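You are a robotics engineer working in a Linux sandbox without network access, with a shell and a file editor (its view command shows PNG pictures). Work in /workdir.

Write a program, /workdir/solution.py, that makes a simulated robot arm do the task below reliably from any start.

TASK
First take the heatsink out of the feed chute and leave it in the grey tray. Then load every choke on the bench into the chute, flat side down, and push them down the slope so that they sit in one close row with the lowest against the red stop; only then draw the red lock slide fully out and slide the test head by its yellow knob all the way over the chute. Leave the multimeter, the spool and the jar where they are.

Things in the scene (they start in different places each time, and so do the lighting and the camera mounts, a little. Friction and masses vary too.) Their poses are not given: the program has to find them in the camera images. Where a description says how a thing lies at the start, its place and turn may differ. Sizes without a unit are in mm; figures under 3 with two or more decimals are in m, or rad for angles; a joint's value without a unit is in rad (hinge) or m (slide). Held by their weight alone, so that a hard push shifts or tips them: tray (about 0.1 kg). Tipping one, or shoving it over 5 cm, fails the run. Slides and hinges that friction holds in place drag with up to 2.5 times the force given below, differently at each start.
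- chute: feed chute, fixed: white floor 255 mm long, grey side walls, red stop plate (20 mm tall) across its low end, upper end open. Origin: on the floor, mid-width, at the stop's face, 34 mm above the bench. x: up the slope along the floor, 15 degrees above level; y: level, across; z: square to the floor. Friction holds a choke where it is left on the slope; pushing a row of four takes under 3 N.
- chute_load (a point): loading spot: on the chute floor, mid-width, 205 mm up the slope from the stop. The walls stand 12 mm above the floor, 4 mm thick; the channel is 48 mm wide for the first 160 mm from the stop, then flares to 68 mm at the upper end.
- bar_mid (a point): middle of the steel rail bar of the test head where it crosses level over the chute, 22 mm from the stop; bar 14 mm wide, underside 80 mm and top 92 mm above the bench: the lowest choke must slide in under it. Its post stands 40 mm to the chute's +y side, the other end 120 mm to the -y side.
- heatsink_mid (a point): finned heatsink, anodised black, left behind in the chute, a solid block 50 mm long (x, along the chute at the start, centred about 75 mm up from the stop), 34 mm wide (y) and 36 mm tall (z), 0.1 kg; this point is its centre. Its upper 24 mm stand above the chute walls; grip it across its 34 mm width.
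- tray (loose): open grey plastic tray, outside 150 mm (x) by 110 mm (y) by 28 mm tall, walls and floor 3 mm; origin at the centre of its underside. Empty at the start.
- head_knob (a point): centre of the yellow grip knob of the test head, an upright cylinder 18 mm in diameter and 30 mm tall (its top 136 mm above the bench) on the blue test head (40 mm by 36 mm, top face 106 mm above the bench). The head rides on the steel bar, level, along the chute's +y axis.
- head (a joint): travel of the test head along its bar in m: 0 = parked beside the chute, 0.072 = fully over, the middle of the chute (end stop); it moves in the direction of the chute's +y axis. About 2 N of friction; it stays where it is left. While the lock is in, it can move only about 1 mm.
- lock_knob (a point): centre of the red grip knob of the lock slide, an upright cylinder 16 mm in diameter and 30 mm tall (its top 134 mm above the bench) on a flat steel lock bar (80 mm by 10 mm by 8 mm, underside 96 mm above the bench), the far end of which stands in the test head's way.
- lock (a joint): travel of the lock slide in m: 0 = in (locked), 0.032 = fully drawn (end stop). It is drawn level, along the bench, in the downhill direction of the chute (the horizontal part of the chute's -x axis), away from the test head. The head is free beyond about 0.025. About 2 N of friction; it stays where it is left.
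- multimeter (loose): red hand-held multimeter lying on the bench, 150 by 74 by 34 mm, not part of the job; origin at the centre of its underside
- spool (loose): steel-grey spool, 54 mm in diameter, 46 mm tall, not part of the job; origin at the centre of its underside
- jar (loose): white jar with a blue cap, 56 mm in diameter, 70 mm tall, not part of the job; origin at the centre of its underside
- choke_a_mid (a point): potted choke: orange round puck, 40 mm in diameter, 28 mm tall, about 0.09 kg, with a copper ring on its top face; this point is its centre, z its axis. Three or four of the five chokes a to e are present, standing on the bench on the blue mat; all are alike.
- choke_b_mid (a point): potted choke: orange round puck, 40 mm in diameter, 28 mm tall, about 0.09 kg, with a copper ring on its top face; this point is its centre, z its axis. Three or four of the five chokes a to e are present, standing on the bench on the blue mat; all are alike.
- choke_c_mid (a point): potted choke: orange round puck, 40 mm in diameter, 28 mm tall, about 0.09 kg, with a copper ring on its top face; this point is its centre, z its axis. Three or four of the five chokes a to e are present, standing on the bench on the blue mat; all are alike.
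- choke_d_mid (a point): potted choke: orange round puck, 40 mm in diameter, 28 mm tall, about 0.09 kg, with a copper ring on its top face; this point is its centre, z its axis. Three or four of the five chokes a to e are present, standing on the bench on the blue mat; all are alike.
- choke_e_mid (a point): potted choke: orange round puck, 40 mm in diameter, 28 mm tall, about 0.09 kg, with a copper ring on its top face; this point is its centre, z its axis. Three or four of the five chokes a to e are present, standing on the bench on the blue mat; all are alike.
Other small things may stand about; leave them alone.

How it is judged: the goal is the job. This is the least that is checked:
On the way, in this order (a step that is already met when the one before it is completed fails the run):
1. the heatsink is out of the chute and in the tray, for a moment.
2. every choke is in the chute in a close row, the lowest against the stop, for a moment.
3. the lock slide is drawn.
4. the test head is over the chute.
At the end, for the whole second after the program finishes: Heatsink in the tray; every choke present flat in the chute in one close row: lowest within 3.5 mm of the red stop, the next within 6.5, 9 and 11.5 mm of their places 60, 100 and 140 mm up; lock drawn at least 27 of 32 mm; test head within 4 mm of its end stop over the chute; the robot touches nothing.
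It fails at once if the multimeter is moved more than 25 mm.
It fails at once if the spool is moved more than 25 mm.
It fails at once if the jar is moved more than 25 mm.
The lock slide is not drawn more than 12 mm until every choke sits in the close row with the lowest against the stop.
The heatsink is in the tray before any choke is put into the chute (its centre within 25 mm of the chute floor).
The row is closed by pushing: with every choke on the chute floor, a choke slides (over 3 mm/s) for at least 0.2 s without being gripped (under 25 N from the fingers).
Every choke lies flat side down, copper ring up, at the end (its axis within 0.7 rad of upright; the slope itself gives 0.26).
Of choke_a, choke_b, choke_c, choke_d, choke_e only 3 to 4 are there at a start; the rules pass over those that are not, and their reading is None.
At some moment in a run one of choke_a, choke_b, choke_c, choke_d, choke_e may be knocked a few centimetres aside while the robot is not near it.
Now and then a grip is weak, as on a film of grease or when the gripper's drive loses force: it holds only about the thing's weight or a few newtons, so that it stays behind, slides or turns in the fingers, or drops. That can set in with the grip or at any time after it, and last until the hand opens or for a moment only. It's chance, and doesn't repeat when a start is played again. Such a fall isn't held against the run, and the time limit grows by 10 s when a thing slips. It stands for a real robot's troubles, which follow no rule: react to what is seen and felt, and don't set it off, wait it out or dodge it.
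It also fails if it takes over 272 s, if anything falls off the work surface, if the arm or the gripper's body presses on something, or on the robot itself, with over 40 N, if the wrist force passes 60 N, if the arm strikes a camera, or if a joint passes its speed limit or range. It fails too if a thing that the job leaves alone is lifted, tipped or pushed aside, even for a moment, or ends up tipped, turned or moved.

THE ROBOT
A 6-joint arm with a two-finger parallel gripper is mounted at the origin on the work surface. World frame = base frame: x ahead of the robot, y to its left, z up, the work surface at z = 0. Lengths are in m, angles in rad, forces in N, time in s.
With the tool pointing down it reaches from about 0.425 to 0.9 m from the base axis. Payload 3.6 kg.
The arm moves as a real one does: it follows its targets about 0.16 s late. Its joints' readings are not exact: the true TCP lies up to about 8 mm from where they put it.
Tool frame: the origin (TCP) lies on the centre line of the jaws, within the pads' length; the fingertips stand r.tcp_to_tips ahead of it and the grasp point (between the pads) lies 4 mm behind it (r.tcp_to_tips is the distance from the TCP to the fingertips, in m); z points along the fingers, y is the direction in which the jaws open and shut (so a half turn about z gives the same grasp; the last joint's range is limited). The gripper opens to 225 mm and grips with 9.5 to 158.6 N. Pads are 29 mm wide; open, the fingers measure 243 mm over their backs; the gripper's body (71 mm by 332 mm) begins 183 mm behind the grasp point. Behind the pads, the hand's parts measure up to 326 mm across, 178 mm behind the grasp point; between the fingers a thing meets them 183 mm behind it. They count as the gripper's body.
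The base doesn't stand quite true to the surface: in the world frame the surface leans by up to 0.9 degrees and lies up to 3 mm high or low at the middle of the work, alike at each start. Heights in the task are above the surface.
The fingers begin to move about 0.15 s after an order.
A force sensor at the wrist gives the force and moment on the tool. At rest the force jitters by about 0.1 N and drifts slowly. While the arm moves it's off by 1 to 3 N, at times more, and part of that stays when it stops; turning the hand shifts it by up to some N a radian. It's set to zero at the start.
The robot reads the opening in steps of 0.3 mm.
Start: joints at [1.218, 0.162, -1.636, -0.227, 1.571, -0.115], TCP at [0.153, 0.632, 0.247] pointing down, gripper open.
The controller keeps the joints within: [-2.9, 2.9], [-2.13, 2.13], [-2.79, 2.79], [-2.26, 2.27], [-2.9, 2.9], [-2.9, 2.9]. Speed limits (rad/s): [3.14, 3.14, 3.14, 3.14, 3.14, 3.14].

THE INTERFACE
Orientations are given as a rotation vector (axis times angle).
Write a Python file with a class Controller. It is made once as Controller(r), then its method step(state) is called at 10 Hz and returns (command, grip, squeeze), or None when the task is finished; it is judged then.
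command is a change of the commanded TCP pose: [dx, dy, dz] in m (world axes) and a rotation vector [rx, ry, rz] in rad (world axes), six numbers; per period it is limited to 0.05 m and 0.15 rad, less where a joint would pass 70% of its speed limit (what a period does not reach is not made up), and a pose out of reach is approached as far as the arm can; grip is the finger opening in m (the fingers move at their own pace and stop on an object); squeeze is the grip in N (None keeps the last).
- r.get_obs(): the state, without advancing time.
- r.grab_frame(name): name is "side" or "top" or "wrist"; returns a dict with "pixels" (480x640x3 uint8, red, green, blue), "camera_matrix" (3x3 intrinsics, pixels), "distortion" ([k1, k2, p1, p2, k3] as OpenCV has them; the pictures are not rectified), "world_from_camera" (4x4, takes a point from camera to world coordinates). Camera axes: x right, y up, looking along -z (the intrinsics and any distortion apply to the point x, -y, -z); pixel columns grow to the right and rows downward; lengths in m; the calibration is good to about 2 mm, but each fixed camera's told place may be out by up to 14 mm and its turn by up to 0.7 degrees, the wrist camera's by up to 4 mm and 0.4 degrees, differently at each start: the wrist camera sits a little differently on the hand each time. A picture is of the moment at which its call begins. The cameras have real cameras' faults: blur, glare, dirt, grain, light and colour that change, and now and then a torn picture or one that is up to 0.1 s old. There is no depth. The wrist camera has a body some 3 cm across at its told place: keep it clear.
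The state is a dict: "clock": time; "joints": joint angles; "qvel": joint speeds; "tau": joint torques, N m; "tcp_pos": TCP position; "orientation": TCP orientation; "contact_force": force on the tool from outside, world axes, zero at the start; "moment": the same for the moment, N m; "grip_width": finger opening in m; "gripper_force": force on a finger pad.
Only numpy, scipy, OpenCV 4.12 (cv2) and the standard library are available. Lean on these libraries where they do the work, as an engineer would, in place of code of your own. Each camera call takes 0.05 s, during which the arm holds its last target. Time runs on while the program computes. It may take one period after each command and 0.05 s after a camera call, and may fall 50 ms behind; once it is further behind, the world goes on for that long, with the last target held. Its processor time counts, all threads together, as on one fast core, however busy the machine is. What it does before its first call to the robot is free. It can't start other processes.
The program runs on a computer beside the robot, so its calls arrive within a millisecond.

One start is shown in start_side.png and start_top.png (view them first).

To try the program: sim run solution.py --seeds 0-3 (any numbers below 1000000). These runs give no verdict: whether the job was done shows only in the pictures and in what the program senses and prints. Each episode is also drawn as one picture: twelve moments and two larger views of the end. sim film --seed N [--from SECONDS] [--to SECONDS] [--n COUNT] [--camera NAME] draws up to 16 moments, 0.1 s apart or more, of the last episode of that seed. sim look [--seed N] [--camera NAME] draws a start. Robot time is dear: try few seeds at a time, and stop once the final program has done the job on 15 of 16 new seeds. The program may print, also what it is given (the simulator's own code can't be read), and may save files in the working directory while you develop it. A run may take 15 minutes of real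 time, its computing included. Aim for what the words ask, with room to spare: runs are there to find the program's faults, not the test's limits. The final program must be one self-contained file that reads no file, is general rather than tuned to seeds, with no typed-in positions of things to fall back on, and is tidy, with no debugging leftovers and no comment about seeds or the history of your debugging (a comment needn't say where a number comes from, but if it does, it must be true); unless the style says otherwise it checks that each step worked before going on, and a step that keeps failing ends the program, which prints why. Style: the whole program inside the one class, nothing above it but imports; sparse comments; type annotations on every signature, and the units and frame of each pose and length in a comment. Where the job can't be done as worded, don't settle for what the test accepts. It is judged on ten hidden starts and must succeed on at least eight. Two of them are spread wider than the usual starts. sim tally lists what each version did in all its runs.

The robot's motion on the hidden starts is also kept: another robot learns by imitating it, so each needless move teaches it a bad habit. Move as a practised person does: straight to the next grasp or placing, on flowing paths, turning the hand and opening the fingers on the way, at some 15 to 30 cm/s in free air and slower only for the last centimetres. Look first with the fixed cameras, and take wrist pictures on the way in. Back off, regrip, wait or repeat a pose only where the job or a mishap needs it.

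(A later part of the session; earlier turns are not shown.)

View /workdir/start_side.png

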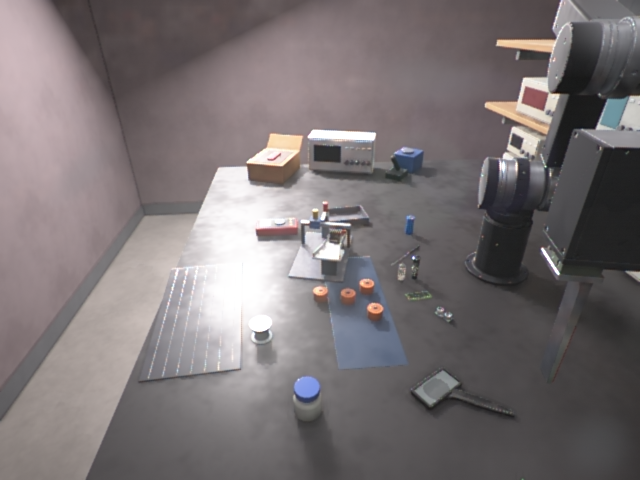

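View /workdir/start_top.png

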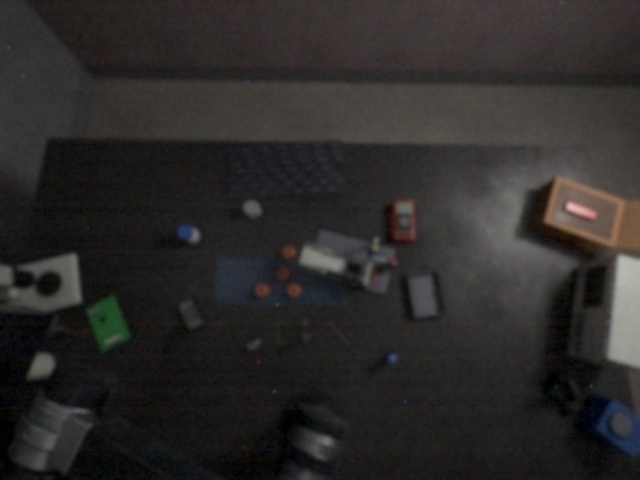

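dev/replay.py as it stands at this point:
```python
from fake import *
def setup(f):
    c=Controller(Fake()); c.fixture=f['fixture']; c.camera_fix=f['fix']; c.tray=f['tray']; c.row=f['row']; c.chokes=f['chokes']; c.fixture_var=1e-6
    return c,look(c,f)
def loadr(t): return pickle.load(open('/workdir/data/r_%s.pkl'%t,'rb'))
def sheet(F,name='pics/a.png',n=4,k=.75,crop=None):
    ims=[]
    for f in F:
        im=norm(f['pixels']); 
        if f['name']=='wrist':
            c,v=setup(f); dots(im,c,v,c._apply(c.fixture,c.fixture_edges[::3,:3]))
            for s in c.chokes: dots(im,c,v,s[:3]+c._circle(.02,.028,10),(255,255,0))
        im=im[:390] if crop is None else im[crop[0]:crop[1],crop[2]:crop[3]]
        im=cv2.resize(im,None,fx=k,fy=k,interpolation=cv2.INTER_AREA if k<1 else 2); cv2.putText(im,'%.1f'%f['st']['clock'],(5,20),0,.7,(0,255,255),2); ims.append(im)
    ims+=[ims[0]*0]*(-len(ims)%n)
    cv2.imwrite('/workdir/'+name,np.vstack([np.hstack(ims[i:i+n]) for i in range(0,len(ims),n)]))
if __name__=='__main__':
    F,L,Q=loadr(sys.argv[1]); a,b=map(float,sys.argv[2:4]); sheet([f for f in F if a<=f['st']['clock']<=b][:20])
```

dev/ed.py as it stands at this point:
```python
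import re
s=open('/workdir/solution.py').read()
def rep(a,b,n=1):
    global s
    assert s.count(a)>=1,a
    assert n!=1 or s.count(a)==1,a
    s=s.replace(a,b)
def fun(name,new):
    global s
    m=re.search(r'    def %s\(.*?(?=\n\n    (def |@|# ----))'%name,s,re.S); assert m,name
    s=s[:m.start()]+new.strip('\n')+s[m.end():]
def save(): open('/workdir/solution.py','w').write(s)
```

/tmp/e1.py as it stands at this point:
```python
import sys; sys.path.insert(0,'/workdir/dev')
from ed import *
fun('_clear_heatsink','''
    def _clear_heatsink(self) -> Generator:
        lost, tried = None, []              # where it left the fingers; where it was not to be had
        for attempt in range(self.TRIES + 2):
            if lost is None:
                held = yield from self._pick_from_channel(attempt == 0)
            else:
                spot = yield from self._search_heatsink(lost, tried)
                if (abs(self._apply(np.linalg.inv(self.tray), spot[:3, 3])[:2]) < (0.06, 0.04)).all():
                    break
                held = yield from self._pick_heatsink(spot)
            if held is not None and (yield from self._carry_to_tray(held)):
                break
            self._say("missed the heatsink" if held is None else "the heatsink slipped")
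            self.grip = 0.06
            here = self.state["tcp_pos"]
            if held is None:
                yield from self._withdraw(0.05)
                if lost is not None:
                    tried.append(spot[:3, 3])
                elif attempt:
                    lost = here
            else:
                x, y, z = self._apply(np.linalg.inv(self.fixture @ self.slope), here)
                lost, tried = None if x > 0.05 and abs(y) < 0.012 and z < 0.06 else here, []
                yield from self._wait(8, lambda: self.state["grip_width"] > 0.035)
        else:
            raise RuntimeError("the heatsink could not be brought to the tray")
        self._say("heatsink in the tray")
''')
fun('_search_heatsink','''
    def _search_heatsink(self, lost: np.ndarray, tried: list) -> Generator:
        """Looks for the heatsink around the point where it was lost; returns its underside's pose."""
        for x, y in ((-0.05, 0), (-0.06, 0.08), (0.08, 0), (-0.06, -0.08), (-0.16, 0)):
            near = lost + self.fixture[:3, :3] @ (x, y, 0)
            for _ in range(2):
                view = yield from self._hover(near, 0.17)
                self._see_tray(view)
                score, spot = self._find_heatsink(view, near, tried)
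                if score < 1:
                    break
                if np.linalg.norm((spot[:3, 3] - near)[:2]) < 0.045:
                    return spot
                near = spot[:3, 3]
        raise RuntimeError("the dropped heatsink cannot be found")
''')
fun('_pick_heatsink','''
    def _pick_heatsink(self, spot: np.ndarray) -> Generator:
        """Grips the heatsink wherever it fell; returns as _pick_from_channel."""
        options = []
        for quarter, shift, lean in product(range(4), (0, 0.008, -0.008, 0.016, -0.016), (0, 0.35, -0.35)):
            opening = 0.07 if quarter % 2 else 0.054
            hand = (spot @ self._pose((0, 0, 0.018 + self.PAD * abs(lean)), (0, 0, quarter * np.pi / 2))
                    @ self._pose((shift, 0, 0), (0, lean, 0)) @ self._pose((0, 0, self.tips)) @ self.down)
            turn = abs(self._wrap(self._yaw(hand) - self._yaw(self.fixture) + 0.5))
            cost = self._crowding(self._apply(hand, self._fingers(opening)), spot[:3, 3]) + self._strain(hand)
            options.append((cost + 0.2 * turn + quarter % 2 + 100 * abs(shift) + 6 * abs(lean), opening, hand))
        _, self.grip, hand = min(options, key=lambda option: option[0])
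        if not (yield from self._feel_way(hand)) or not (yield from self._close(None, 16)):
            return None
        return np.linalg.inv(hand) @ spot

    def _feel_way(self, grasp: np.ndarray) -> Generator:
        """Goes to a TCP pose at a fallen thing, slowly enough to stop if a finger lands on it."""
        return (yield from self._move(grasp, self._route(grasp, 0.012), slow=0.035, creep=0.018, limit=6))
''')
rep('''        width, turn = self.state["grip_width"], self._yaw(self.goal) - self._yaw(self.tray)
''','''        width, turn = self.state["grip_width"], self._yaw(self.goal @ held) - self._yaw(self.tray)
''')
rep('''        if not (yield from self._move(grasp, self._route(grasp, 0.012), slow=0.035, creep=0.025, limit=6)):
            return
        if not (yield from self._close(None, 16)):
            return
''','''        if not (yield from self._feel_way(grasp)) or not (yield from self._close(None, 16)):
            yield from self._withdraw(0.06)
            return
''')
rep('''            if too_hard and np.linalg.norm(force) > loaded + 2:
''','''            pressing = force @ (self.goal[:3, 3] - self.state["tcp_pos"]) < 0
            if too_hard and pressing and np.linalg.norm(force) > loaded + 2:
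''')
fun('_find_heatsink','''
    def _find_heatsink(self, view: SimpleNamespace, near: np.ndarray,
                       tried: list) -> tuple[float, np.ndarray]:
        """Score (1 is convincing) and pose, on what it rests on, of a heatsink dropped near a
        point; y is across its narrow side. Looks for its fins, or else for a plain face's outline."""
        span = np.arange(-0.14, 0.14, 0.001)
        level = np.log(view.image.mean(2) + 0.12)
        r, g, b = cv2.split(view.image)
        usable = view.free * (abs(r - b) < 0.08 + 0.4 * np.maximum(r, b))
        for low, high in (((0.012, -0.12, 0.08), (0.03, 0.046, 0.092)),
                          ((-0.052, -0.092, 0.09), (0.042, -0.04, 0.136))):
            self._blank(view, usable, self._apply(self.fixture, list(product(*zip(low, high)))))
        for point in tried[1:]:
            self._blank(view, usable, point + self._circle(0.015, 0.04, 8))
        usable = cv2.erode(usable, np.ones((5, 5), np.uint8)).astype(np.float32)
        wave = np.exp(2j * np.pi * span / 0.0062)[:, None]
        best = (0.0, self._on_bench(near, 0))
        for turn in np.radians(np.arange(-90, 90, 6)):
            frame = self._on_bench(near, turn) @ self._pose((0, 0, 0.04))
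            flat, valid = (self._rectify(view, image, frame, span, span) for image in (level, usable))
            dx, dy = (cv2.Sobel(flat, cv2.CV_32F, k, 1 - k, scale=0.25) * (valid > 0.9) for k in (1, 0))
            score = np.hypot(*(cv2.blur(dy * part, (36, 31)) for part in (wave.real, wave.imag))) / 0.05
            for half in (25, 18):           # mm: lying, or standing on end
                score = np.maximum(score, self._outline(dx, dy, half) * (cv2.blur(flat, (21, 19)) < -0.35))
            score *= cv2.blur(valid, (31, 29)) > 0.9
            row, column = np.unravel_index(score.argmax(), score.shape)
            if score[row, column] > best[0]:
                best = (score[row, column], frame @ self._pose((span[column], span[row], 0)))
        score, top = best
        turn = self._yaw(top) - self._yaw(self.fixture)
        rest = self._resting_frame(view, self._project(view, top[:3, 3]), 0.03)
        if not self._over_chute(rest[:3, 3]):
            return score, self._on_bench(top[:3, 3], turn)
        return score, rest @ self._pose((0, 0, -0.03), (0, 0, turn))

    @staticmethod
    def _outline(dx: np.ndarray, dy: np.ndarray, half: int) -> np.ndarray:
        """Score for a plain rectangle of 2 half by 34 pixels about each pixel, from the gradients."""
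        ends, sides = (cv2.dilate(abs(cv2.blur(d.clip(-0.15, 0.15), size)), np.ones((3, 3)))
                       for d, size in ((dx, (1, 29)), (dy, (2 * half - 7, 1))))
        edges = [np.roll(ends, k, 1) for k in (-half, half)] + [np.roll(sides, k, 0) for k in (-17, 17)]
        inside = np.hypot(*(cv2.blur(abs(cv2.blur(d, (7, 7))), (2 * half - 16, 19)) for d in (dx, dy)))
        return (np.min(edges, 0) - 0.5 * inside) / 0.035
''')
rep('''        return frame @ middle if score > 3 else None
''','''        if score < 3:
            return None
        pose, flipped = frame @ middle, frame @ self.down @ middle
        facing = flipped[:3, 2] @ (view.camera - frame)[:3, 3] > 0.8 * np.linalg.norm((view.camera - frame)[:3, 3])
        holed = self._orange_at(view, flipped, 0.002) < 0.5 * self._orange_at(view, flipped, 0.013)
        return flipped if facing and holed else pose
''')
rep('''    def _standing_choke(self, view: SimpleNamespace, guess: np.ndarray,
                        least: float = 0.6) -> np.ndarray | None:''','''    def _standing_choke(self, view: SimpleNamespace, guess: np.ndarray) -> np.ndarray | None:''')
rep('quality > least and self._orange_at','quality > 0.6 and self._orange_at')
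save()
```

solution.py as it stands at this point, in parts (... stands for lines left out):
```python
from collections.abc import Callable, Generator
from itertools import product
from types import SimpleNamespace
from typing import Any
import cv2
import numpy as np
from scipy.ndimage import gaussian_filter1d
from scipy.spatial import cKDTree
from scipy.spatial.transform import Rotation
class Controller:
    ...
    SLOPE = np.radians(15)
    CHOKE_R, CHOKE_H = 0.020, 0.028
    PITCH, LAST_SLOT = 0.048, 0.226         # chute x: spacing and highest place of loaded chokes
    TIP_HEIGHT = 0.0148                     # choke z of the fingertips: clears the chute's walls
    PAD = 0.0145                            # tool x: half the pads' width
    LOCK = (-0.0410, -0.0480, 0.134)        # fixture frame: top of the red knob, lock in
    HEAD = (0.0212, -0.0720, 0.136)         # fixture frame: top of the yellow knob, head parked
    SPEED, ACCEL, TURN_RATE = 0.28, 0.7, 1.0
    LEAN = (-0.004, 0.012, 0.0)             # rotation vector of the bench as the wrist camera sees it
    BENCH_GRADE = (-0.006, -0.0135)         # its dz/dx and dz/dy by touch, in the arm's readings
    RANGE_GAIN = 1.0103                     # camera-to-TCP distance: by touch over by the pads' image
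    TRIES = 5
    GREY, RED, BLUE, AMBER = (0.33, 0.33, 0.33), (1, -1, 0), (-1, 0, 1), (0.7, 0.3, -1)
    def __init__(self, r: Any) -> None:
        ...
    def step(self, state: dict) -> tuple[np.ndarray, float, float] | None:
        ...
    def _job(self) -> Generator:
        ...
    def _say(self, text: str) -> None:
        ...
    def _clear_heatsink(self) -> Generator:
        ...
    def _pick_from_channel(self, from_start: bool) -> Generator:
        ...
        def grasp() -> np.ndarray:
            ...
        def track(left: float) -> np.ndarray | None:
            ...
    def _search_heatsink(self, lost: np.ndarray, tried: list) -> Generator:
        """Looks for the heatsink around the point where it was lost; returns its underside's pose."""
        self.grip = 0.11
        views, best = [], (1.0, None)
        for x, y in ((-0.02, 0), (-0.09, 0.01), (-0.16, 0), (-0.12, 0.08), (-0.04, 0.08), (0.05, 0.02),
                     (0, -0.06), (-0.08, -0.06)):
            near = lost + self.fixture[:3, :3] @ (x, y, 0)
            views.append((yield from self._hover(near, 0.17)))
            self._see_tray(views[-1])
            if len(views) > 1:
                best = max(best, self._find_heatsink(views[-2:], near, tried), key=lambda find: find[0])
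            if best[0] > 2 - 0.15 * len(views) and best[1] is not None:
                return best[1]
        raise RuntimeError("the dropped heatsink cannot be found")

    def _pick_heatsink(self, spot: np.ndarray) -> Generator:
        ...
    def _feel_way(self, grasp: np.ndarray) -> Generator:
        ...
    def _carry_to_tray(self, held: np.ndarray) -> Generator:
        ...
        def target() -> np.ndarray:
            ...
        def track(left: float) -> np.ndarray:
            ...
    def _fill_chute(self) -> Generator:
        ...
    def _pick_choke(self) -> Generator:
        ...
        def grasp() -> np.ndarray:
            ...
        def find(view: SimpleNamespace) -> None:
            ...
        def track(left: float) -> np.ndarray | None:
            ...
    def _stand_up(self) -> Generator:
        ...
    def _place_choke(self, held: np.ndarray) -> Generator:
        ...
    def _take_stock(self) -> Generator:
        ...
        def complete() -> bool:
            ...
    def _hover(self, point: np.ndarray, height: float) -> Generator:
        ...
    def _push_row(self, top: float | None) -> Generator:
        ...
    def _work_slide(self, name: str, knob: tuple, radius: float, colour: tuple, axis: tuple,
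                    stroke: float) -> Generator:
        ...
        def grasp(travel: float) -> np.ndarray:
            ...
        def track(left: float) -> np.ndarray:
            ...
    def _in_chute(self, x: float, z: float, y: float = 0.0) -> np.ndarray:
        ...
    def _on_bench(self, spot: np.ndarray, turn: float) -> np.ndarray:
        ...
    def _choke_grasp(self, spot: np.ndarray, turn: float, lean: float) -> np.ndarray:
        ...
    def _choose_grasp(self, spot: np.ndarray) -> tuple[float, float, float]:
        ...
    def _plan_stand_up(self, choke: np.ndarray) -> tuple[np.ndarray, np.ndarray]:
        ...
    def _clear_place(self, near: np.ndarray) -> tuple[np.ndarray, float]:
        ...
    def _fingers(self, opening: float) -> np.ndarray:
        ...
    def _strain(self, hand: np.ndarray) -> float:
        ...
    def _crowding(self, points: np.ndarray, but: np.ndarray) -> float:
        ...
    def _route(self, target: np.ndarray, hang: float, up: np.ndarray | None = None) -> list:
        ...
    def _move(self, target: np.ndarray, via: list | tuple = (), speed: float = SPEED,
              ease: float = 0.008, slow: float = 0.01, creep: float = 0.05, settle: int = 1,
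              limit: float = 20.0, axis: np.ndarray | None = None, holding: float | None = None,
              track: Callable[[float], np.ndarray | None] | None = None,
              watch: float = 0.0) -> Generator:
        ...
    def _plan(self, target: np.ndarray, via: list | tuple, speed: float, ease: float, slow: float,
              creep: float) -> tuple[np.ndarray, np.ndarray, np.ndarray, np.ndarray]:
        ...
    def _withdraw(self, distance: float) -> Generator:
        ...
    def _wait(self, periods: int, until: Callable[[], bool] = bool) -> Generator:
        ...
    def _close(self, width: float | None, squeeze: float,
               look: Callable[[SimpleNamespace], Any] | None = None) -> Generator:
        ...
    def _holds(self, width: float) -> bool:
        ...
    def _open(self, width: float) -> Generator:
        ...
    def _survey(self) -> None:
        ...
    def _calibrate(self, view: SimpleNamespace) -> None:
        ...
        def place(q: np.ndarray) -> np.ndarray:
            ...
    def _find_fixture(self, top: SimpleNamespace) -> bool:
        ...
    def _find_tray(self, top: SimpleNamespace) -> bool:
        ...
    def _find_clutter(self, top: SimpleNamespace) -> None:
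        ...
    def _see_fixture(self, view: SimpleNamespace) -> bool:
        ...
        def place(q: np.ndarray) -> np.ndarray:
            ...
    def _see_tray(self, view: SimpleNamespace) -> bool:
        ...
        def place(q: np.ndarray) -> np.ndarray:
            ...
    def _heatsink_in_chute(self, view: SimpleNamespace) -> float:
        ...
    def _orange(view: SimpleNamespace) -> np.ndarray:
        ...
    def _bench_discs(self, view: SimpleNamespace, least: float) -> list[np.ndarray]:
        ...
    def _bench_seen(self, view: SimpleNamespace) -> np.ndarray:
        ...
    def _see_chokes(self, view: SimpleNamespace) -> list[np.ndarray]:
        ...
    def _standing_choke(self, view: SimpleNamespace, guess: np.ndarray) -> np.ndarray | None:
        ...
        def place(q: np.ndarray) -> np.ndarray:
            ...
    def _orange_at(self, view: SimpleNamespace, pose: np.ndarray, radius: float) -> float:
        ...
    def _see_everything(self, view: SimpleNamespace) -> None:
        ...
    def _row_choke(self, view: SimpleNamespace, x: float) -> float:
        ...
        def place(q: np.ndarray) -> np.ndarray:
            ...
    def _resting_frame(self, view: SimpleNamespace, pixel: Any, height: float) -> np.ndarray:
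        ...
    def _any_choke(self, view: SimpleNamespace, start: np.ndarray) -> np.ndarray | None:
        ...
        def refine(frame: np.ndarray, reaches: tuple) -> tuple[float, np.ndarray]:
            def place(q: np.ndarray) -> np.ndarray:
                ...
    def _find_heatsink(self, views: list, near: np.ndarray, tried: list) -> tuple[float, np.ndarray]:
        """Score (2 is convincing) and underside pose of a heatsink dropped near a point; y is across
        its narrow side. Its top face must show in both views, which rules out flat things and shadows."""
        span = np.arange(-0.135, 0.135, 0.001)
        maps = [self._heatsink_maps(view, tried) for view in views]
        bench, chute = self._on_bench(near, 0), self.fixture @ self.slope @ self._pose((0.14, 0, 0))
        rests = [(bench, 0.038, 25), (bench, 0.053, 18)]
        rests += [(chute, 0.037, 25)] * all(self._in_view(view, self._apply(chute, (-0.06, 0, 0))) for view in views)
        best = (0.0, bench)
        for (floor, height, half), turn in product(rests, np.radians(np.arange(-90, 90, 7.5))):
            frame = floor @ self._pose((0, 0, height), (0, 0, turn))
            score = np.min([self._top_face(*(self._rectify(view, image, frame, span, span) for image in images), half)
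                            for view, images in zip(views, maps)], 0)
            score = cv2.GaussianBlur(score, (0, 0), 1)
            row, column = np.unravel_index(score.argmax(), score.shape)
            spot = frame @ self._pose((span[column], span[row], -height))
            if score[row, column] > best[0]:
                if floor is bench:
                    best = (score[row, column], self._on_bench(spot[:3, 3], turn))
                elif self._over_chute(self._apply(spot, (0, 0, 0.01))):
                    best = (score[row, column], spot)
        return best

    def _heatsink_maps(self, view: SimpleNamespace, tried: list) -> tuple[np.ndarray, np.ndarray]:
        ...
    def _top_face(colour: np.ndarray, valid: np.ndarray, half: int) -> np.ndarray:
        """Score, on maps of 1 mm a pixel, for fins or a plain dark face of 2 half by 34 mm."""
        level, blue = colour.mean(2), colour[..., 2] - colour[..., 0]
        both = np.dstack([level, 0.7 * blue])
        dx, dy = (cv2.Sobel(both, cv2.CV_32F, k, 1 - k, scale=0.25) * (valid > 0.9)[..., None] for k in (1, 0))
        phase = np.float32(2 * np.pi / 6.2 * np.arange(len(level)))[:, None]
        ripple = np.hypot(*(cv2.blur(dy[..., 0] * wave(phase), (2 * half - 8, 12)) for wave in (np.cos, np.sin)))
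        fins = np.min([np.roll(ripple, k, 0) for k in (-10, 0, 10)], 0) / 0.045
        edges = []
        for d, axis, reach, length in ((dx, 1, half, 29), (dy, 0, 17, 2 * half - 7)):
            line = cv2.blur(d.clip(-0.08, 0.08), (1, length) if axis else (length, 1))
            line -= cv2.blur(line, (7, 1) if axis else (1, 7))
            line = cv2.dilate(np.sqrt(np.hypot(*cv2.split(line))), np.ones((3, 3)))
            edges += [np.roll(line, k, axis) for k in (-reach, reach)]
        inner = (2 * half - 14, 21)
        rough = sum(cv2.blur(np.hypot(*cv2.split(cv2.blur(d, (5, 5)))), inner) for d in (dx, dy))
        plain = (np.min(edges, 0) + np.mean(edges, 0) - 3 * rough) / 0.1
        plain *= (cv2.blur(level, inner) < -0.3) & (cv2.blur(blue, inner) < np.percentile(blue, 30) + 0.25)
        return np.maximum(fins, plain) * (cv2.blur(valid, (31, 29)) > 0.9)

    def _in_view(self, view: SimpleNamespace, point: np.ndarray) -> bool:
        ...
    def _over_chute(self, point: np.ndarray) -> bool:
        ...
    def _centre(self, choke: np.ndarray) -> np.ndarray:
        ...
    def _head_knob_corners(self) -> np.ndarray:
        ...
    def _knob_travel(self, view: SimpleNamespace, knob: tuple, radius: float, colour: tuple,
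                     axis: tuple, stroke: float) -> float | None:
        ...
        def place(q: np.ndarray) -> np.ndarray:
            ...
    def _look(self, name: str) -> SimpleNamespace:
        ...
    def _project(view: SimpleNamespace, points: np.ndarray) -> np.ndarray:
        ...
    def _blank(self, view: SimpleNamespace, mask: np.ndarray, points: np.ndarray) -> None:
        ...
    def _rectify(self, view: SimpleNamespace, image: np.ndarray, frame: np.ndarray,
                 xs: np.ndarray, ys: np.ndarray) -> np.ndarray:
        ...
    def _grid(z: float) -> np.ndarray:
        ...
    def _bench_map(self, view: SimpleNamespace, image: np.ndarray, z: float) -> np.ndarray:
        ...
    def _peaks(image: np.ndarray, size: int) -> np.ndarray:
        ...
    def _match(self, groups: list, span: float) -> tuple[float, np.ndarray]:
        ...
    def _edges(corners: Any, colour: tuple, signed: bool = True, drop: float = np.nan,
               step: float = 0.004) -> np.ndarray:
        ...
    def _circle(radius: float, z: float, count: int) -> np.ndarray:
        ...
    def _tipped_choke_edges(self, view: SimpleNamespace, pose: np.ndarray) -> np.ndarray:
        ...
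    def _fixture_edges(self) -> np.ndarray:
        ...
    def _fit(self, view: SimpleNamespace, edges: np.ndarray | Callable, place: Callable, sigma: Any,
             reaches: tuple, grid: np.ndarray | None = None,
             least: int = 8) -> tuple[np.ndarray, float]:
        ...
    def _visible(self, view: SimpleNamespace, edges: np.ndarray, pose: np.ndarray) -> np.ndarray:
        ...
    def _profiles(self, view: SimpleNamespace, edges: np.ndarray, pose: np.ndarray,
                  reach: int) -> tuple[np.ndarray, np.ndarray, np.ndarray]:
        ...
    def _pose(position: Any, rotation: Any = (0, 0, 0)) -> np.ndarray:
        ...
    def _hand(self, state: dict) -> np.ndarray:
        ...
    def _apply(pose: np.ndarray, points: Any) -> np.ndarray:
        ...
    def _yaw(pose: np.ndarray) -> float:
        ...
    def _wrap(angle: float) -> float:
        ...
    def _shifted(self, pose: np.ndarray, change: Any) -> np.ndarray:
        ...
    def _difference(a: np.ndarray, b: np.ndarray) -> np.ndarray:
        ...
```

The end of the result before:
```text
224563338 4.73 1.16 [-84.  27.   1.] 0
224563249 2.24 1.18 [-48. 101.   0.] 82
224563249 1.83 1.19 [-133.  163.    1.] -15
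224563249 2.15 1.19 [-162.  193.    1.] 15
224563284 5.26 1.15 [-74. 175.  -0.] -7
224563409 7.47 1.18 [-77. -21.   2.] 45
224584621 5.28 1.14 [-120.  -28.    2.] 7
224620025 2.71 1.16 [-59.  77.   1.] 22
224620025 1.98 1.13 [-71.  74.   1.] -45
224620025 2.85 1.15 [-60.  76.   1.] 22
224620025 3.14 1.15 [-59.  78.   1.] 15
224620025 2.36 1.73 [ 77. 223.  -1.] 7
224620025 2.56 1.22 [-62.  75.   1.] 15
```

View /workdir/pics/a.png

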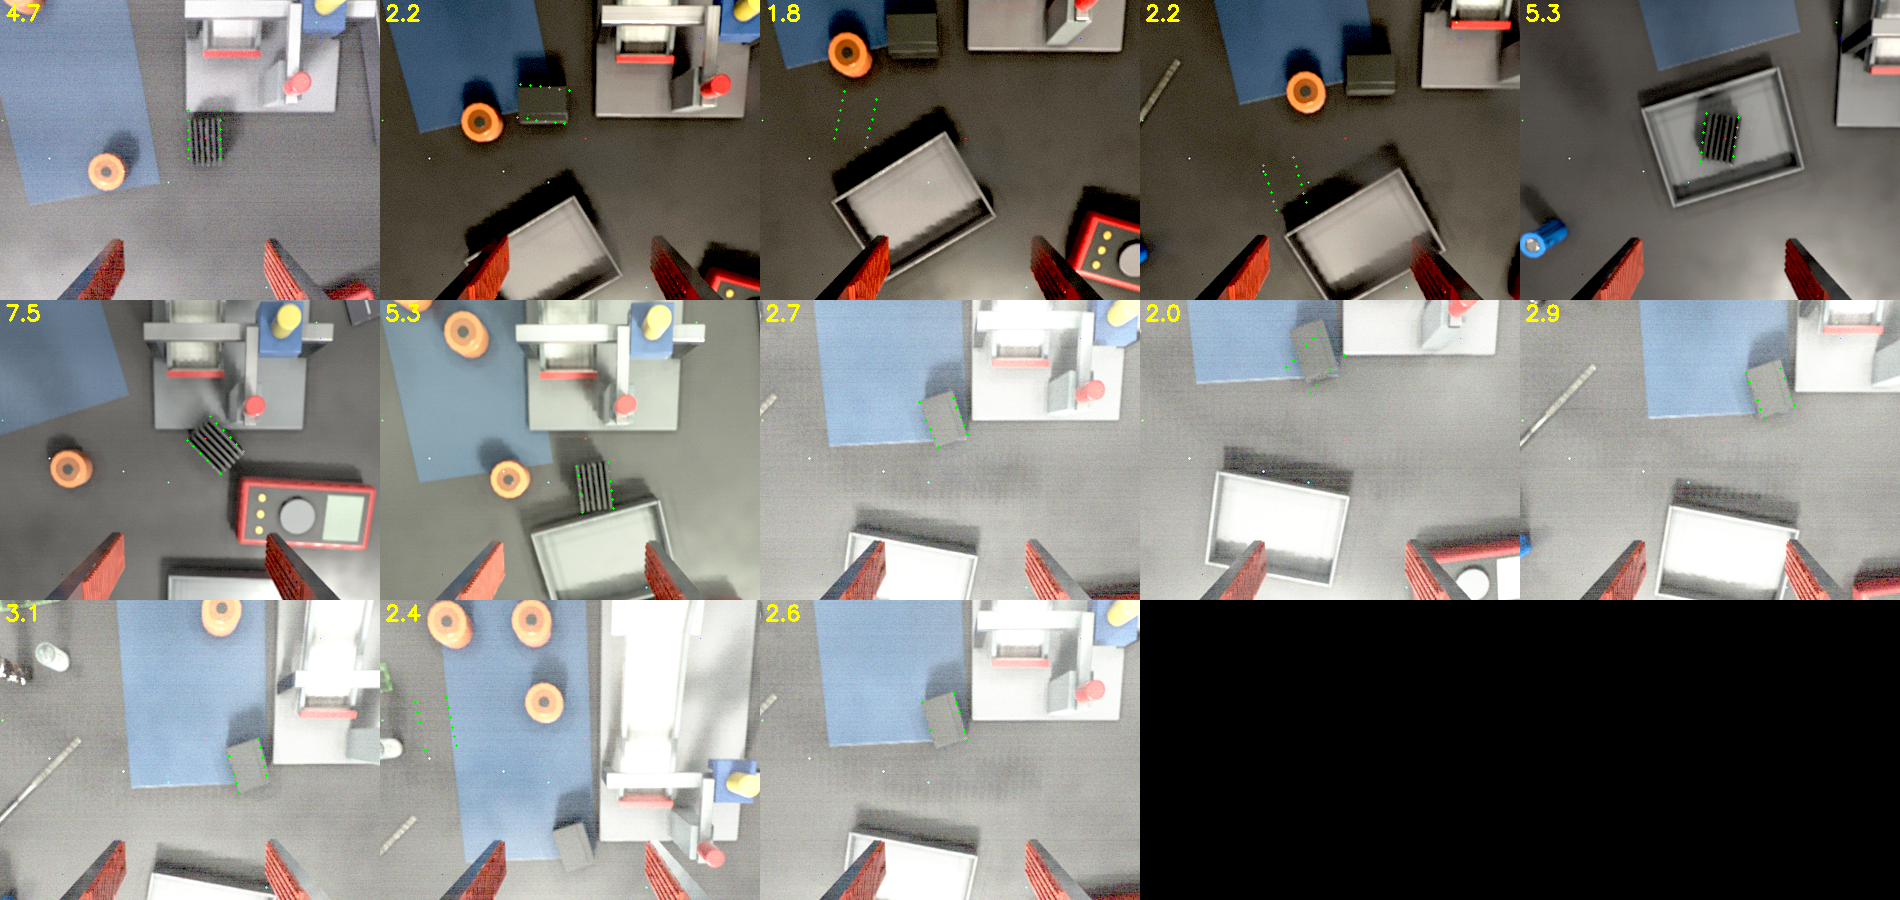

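```bash
cd /workdir/dev; cat > b.py <<'EOF'
from replay import *
truth={'224563249':(-.048,.101),'224620025':(-.060,.077)}
def top(colour,valid,half,hp,fl,rg,cap):
        level, blue = colour.mean(2), colour[..., 2] - colour[..., 0]
        both = np.dstack([level, 0.7 * blue])
        dx, dy = (cv2.Sobel(both, cv2.CV_32F, k, 1 - k, scale=0.25) * (valid > 0.9)[..., None] for k in (1, 0))
        edges = []
        for d, axis, reach, length in ((dx, 1, half, 29), (dy, 0, 17, 2 * half - 7)):
            line = cv2.blur(d.clip(-cap,cap), (1, length) if axis else (length, 1))
            line -= cv2.blur(line, (hp, 1) if axis else (1, hp))
            line = cv2.dilate(np.hypot(*cv2.split(line)), np.ones((3, 3)))
            line=np.sqrt((line-fl*np.median(line[::4,::4])).clip(0))
            edges += [np.roll(line, k, axis) for k in (-reach, reach)]
        inner = (2 * half - 14, 21)
        rough = sum(cv2.blur(np.hypot(*cv2.split(cv2.blur(d, (5, 5)))), inner) for d in (dx, dy))
        plain = (np.min(edges, 0) + np.mean(edges, 0) - rg * rough) / 0.1
        plain *= (cv2.blur(level, inner) < -0.3) & (cv2.blur(blue, inner) < np.percentile(blue, 30) + 0.25)
        return plain * (cv2.blur(valid, (31, 29)) > 0.9)
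span=np.arange(-.135,.135,.001)
D=[]
for t in truth:
    F=loadr(t)[0]
    for a,f in [(a,f) for a,f in zip(F,F[1:]) if 'sink' in f][:5]:
        _,u=setup(a); c,v=setup(f); maps=[c._heatsink_maps(w,[]) for w in(u,v)]; R=[]
        for (h,half) in((.037,25),(.052,18)):
          for turn in np.radians(np.arange(-90,90,6)):
            fr=c._on_bench(f['sink'][1],turn)@c._pose((0,0,h),(0,0,turn*0))
            p=c._apply(np.linalg.inv(fr)@c.fixture,(*truth[t],0)); x,y=np.meshgrid(span,span)
            R.append(([[c._rectify(w,i,fr,span,span) for i in m] for w,m in zip((u,v),maps)],half,np.hypot(x-p[0],y-p[1])))
        D.append(R)
for P in [(7,0,3,.08),(7,1.3,3,.08),(13,1.3,3,.08),(21,1.3,3,.08),(13,1.3,1,.08),(13,1.3,6,.08),(13,2,3,.08),(13,1.3,3,.04)]:
  for comb in (np.min,np.mean):
    o=[]
    for R in D:
        S=[(cv2.GaussianBlur(comb([top(*m,half,*P) for m in ms],0),(0,0),1),d) for ms,half,d in R]
        o.append('%.1f/%.1f'%(max(s[d<.005].max(initial=0) for s,d in S),max(s[d>.009].max() for s,d in S)))
    print(P,comb.__name__,*o)
EOF
time python3 b.py
```

```text
(7, 0, 3, 0.08) min 2.5/2.1 0.0/2.2 0.9/2.2 2.7/2.4 1.8/1.8 2.6/2.1 3.2/2.2 0.8/1.8
(7, 0, 3, 0.08) mean 2.9/2.3 0.0/2.3 1.1/2.3 3.0/2.4 1.9/1.9 2.7/2.2 3.3/2.3 1.7/1.9
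(7, 1.3, 3, 0.08) min 1.9/1.3 0.0/1.6 0.0/1.2 2.4/1.6 1.1/1.1 2.1/0.9 2.7/1.0 0.1/0.6
(7, 1.3, 3, 0.08) mean 2.5/1.6 0.0/1.9 0.0/1.3 2.6/1.8 1.2/1.2 2.1/1.0 2.8/1.2 1.4/0.8
(13, 1.3, 3, 0.08) min 2.7/1.7 0.0/1.6 0.1/1.0 3.2/2.0 1.1/1.4 3.2/1.3 3.8/1.9 0.1/1.0
(13, 1.3, 3, 0.08) mean 2.9/2.0 0.0/2.0 0.2/1.2 3.4/2.3 1.1/1.6 3.3/1.5 4.0/2.0 1.9/1.3
(21, 1.3, 3, 0.08) min 3.0/1.7 0.0/1.5 0.3/1.1 3.3/1.9 0.9/1.6 3.3/1.7 4.0/1.5 0.2/1.0
(21, 1.3, 3, 0.08) mean 3.1/2.0 0.0/1.8 0.5/1.3 3.5/2.2 1.1/1.8 3.5/1.9 4.2/1.8 2.1/1.3
(13, 1.3, 1, 0.08) min 3.4/2.2 0.0/1.9 0.7/1.5 3.6/2.3 1.4/1.8 3.5/1.9 4.1/2.4 0.6/1.5
(13, 1.3, 1, 0.08) mean 3.6/2.6 0.0/2.4 0.9/1.7 3.8/2.6 1.5/2.0 3.6/2.1 4.2/2.5 2.1/1.7
(13, 1.3, 6, 0.08) min 1.6/1.0 0.0/1.1 0.0/0.8 2.5/1.6 0.5/0.9 2.7/0.8 3.4/1.1 0.0/0.5
(13, 1.3, 6, 0.08) mean 2.1/1.3 0.0/1.4 0.0/0.9 2.8/1.8 0.6/1.1 2.8/1.0 3.5/1.2 1.7/0.7
(13, 2, 3, 0.08) min 2.4/1.2 0.0/1.2 0.0/0.8 3.0/1.2 0.1/0.9 2.9/1.0 3.5/1.3 0.0/0.6
(13, 2, 3, 0.08) mean 2.6/1.5 0.0/1.6 0.0/0.9 3.2/1.8 0.5/1.1 3.0/1.1 3.7/1.5 1.8/0.8
(13, 1.3, 3, 0.04) min 1.7/1.4 0.0/1.3 0.0/0.9 2.4/1.6 0.7/1.2 2.2/0.9 2.7/1.2 0.0/0.6
(13, 1.3, 3, 0.04) mean 2.1/1.7 0.0/1.5 0.0/1.1 2.4/1.8 0.7/1.3 2.2/1.1 2.7/1.4 1.3/0.9

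real	1m39.243s
user	1m38.445s
sys	0m1.374s
```

```bash
cd /workdir; cat > /tmp/e4.py <<'EOF'
import sys; sys.path.insert(0,'/workdir/dev')
from ed import *
rep('''            line -= cv2.blur(line, (7, 1) if axis else (1, 7))
            line = cv2.dilate(np.sqrt(np.hypot(*cv2.split(line))), np.ones((3, 3)))
''','''            line -= cv2.blur(line, (19, 1) if axis else (1, 19))
            line = cv2.dilate(np.hypot(*cv2.split(line)), np.ones((3, 3)))
            line = np.sqrt((line - 1.9 * np.median(line[::4, ::4])).clip(0))
''')
rep('np.arange(-90, 90, 7.5)','np.arange(-90, 90, 6)')
rep('height, half), turn','height, half), turn')
rep('[(bench, 0.038, 25), (bench, 0.053, 18)]','[(bench, 0.038, 25), (bench, 0.052, 18)]')
rep('views, best = [], (1.0, None)','views, best = [], (0.0, None)')
rep('if best[0] > 2 - 0.15 * len(views) and best[1] is not None:','if best[0] > 2.4 - 0.15 * len(views):')
rep('''((-0.02, 0), (-0.09, 0.01), (-0.16, 0), (-0.12, 0.08), (-0.04, 0.08), (0.05, 0.02),
                     (0, -0.06), (-0.08, -0.06))''','''((0, 0), (-0.05, 0.04), (-0.11, 0), (-0.17, 0.04), (-0.11, 0.1), (-0.03, 0.1),
                     (0.06, 0.02), (0.02, -0.04), (-0.05, -0.07))''')
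save()
EOF
python3 /tmp/e4.py; cat solution.py dev/wrap.txt dev/drop.txt > dev/drop.py; sim run dev/drop.py --seeds 36-41
```

```text
seed 36: stopped at 75.05 s: the arm or the gripper's body pressed on something with over 40 N (gripper body/arm wrist3 on table_c0) (75.05 s, 3.08 s of it while the program computed)
  peaks (forces smoothed over 0.04 s; joint_speed as a share of its limit): {'wrist_N': 41.42, 'joint_speed': 0.38}
  printed:
      0.0 s  found the chute, the tray and 4 chokes
    forced drop 6.0
      6.2 s  the heatsink slipped at [-118.   10.  140.] g [16, 16, 16, 16, 16, 16, 16, 16, 16, 16, 16, 0]
       8.3 sink 5.3 [-96.  14.   1.]
     20.0 s  heatsink in the tray
     25.0 s  choke 1 of 4 in the chute
    forced drop 28.9
     29.2 s  a choke slipped at [156.  72. 163.] g [14, 14, 14, 14, 14, 14, 14, 14, 14, 14, 14, 0]
       29.5 row [0.082] askew [(147, [190.0, 120.0, 25.0])] bench 2
       30.9 row [0.082] askew [(169, [205.0, 130.0, 20.0])] bench 2
     30.9 s  a choke lies tipped by 170 degrees
       45.6 row [0.085] askew [(83, [97.0, 138.0, 19.0])] bench 2
       46.6 row [0.085] askew [(97, [97.0, 138.0, 19.0])] bench 2
     46.6 s  a choke lies tipped by 98 degrees
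       62.0 row [0.085] askew [(96, [98.0, 142.0, 19.0]), (17, [25.0, 4.0, 64.0])] bench 2
       63.1 row [0.085] askew [(97, [98.0, 142.0, 19.0]), (154, [26.0, 4.0, 64.0])] bench 2
     63.1 s  a choke lies tipped by 98 degrees
seed 37: stopped at 9.76 s: the force at the wrist passed 60 N (9.76 s, 0.16 s of it while the program computed)
  peaks (forces smoothed over 0.04 s; joint_speed as a share of its limit): {'wrist_N': 66.71, 'joint_speed': 0.48}
  printed:
      0.0 s  found the chute, the tray and 4 chokes
      8.4 s  missed the heatsink
seed 38: ran (55.62 s, 1.82 s of it while the program computed)
  peaks (forces smoothed over 0.04 s; joint_speed as a share of its limit): {'wrist_N': 25.94, 'joint_speed': 0.39}
  printed:
      0.0 s  found the chute, the tray and 4 chokes
    forced drop 5.8
      6.2 s  the heatsink slipped at [-116.   35.  136.] g [16, 16, 16, 16, 16, 16, 16, 16, 16, 16, 16, 0]
       8.2 sink 5.8 [-89.  40.   1.]
     20.1 s  heatsink in the tray
     24.9 s  choke 1 of 4 in the chute
     29.3 s  choke 2 of 4 in the chute
    forced drop 32.9
     33.2 s  a choke slipped at [169.   1. 160.] g [14, 14, 14, 14, 14, 14, 14, 14, 14, 14, 14, 0]
       33.5 row [0.082 0.121 0.159] askew [] bench 1
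     39.2 s  choke 4 of 4 in the chute
       43.8 row [0.139 0.098 0.058 0.018] askew [] bench 0
     46.7 s  row closed at [170.6  -0.8  19.2]
     50.1 s  lock at its end stop at [-72.2 -48.4 121.8]
     53.6 s  head at its end stop at [ 22.    0.8 122.6]
     54.3 s  done
    log 224854177
seed 39: ran (61.9 s, 2.1 s of it while the program computed)
  peaks (forces smoothed over 0.04 s; joint_speed as a share of its limit): {'wrist_N': 24.6, 'joint_speed': 0.34}
  printed:
      0.0 s  found the chute, the tray and 4 chokes
    forced drop 6.2
      6.6 s  the heatsink slipped at [-127.    7.  139.] g [16, 16, 16, 16, 16, 16, 16, 16, 16, 16, 16, 0]
       8.7 sink 2.6 [-176.  -43.    2.]
      8.7 s  heatsink in the tray
     14.7 s  choke 1 of 4 in the chute
     19.7 s  choke 2 of 4 in the chute
    forced drop 24.5
     24.8 s  a choke slipped at [159.   2. 140.] g [14, 14, 14, 14, 14, 14, 14, 14, 14, 14, 14, 0]
       25.4 row [0.082 0.126] askew [(22, [154.0, 2.0, 92.0])] bench 1
       26.7 row [0.082 0.126] askew [(20, [153.0, 3.0, 92.0])] bench 1
     26.7 s  a choke lies tipped by 21 degrees
       39.2 row [0.082 0.126] askew [] bench 2
     43.6 s  choke 3 of 4 in the chute
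     49.2 s  choke 4 of 4 in the chute
     52.8 s  row closed at [172.   -0.3  20.4]
     56.4 s  lock at its end stop at [-74.7 -48.7 119.3]
     59.9 s  head at its end stop at [ 21.5   0.4 122.5]
     60.6 s  done
    log 224854261
seed 40: ran (146.32 s, 4.92 s of it while the program computed)
  peaks (forces smoothed over 0.04 s; joint_speed as a share of its limit): {'wrist_N': 50.4, 'joint_speed': 0.56}
  printed:
      0.0 s  found the chute, the tray and 3 chokes
    forced drop 6.2
      6.5 s  the heatsink slipped at [-123.  -66.  184.] g [16, 16, 16, 16, 16, 16, 16, 16, 16, 16, 16, 16]
       8.4 sink 3.4 [-190.  -81.    3.]
      8.4 s  heatsink in the tray
    forced drop 13.3
     13.6 s  a choke slipped at [ 97.  13. 134.] g [14, 14, 14, 14, 14, 14, 14, 14, 14, 14, 14, 0]
       14.2 row [] askew [(163, [49.0, -16.0, 67.0])] bench 2
       15.5 row [] askew [(137, [47.0, -14.0, 62.0])] bench 2
     15.5 s  a choke lies tipped by 138 degrees
       26.4 row [] askew [(156, [52.0, -13.0, 66.0])] bench 2
       29.1 row [] askew [(161, [47.0, -13.0, 59.0])] bench 2
     29.1 s  a choke lies tipped by 162 degrees
       39.9 row [] askew [(154, [51.0, -11.0, 65.0])] bench 2
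       42.6 row [] askew [(164, [49.0, -11.0, 64.0])] bench 2
     42.6 s  a choke lies tipped by 164 degrees
       47.5 row [] askew [(177, [51.0, -11.0, 65.0])] bench 2
       50.9 row [] askew [(154, [47.0, -10.0, 63.0])] bench 2
     50.9 s  a choke lies tipped by 155 degrees
       61.8 row [] askew [(162, [48.0, -8.0, 67.0])] bench 2
       64.4 row [] askew [(154, [44.0, -7.0, 59.0])] bench 2
     64.4 s  a choke lies tipped by 154 degrees
       75.5 row [] askew [] bench 2
       78.2 row [] askew [(117, [42.0, 0.0, 65.0])] bench 2
       79.3 row [] askew [(158, [36.0, -1.0, 55.0])] bench 2
     79.3 s  a choke lies tipped by 158 degrees
    log 224869094 88.9833 [ -3.78289794 -31.62818706 -28.08148558]
    log 224869094 89.0833 [ -4.17921159 -31.15967237 -18.36597387]
       93.2 row [] askew [(172, [35.0, 1.0, 64.0])] bench 2
       94.2 row [] askew [(170, [36.0, 2.0, 65.0])] bench 2
     94.2 s  a choke lies tipped by 171 degrees
       107.2 row [] askew [(169, [29.0, 5.0, 64.0])] bench 2
       108.3 row [] askew [(7, [31.0, 4.0, 59.0])] bench 2
    108.3 s  a choke lies tipped by 8 degrees
    log 224869094 117.2583 [-14.26752858 -35.35805731 -13.53810392]
       119.5 row [] askew [(163, [27.0, 9.0, 65.0])] bench 2
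       121.4 row [] askew [] bench 2
       122.4 row [0.03] askew [] bench 2
    127.2 s  choke 2 of 3 in the chute
    132.4 s  choke 3 of 3 in the chute
    136.5 s  row closed at [133.   -1.1  16.4]
    140.6 s  the lock's end stop was not felt at [-80.1 -49.2 117.7]
    140.6 s  lock at its end stop at [-80.1 -49.2 117.7]
    144.3 s  head at its end stop at [ 26.3   1.3 116.7]
    145.0 s  done
    log 224869094
seed 41: stopped at 45.59 s: the force at the wrist passed 60 N (45.59 s, 2.78 s of it while the program computed)
  peaks (forces smoothed over 0.04 s; joint_speed as a share of its limit): {'wrist_N': 60.01, 'joint_speed': 0.41}
  printed:
      0.0 s  found the chute, the tray and 3 chokes
    forced drop 5.3
      5.6 s  the heatsink slipped at [-30.  26. 138.] g [0, 0, 16, 16, 16, 16, 16, 16, 16, 16, 16, 0]
       7.7 sink 3.7 [-88.  36.   1.]
     20.8 s  heatsink in the tray
     25.9 s  choke 1 of 3 in the chute
     31.0 s  choke 2 of 3 in the chute
    forced drop 34.6
     34.9 s  a choke slipped at [218.  48. 166.] g [14, 14, 14, 14, 14, 14, 14, 14, 14, 14, 14, 0]
       35.2 row [0.13  0.175] askew [] bench 0
       36.2 row [0.131 0.175] askew [(86, [112.0, 203.0, 16.0])] bench 0
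       37.6 row [0.131 0.175] askew [(87, [113.0, 202.0, 17.0])] bench 0
     37.6 s  a choke lies tipped by 88 degrees
    log 224912693 45.5333 [-18.82697106  -3.041852    36.41901852]
seed 36 drawn, picture: /workdir/pics/film_58_36.png
seed 37 drawn, picture: /workdir/pics/film_58_37.png
seed 38 drawn, picture: /workdir/pics/film_58_38.png
seed 39 drawn, picture: /workdir/pics/film_58_39.png
seed 40 drawn, picture: /workdir/pics/film_58_40.png
seed 41 drawn, picture: /workdir/pics/film_58_41.png
6 run
```

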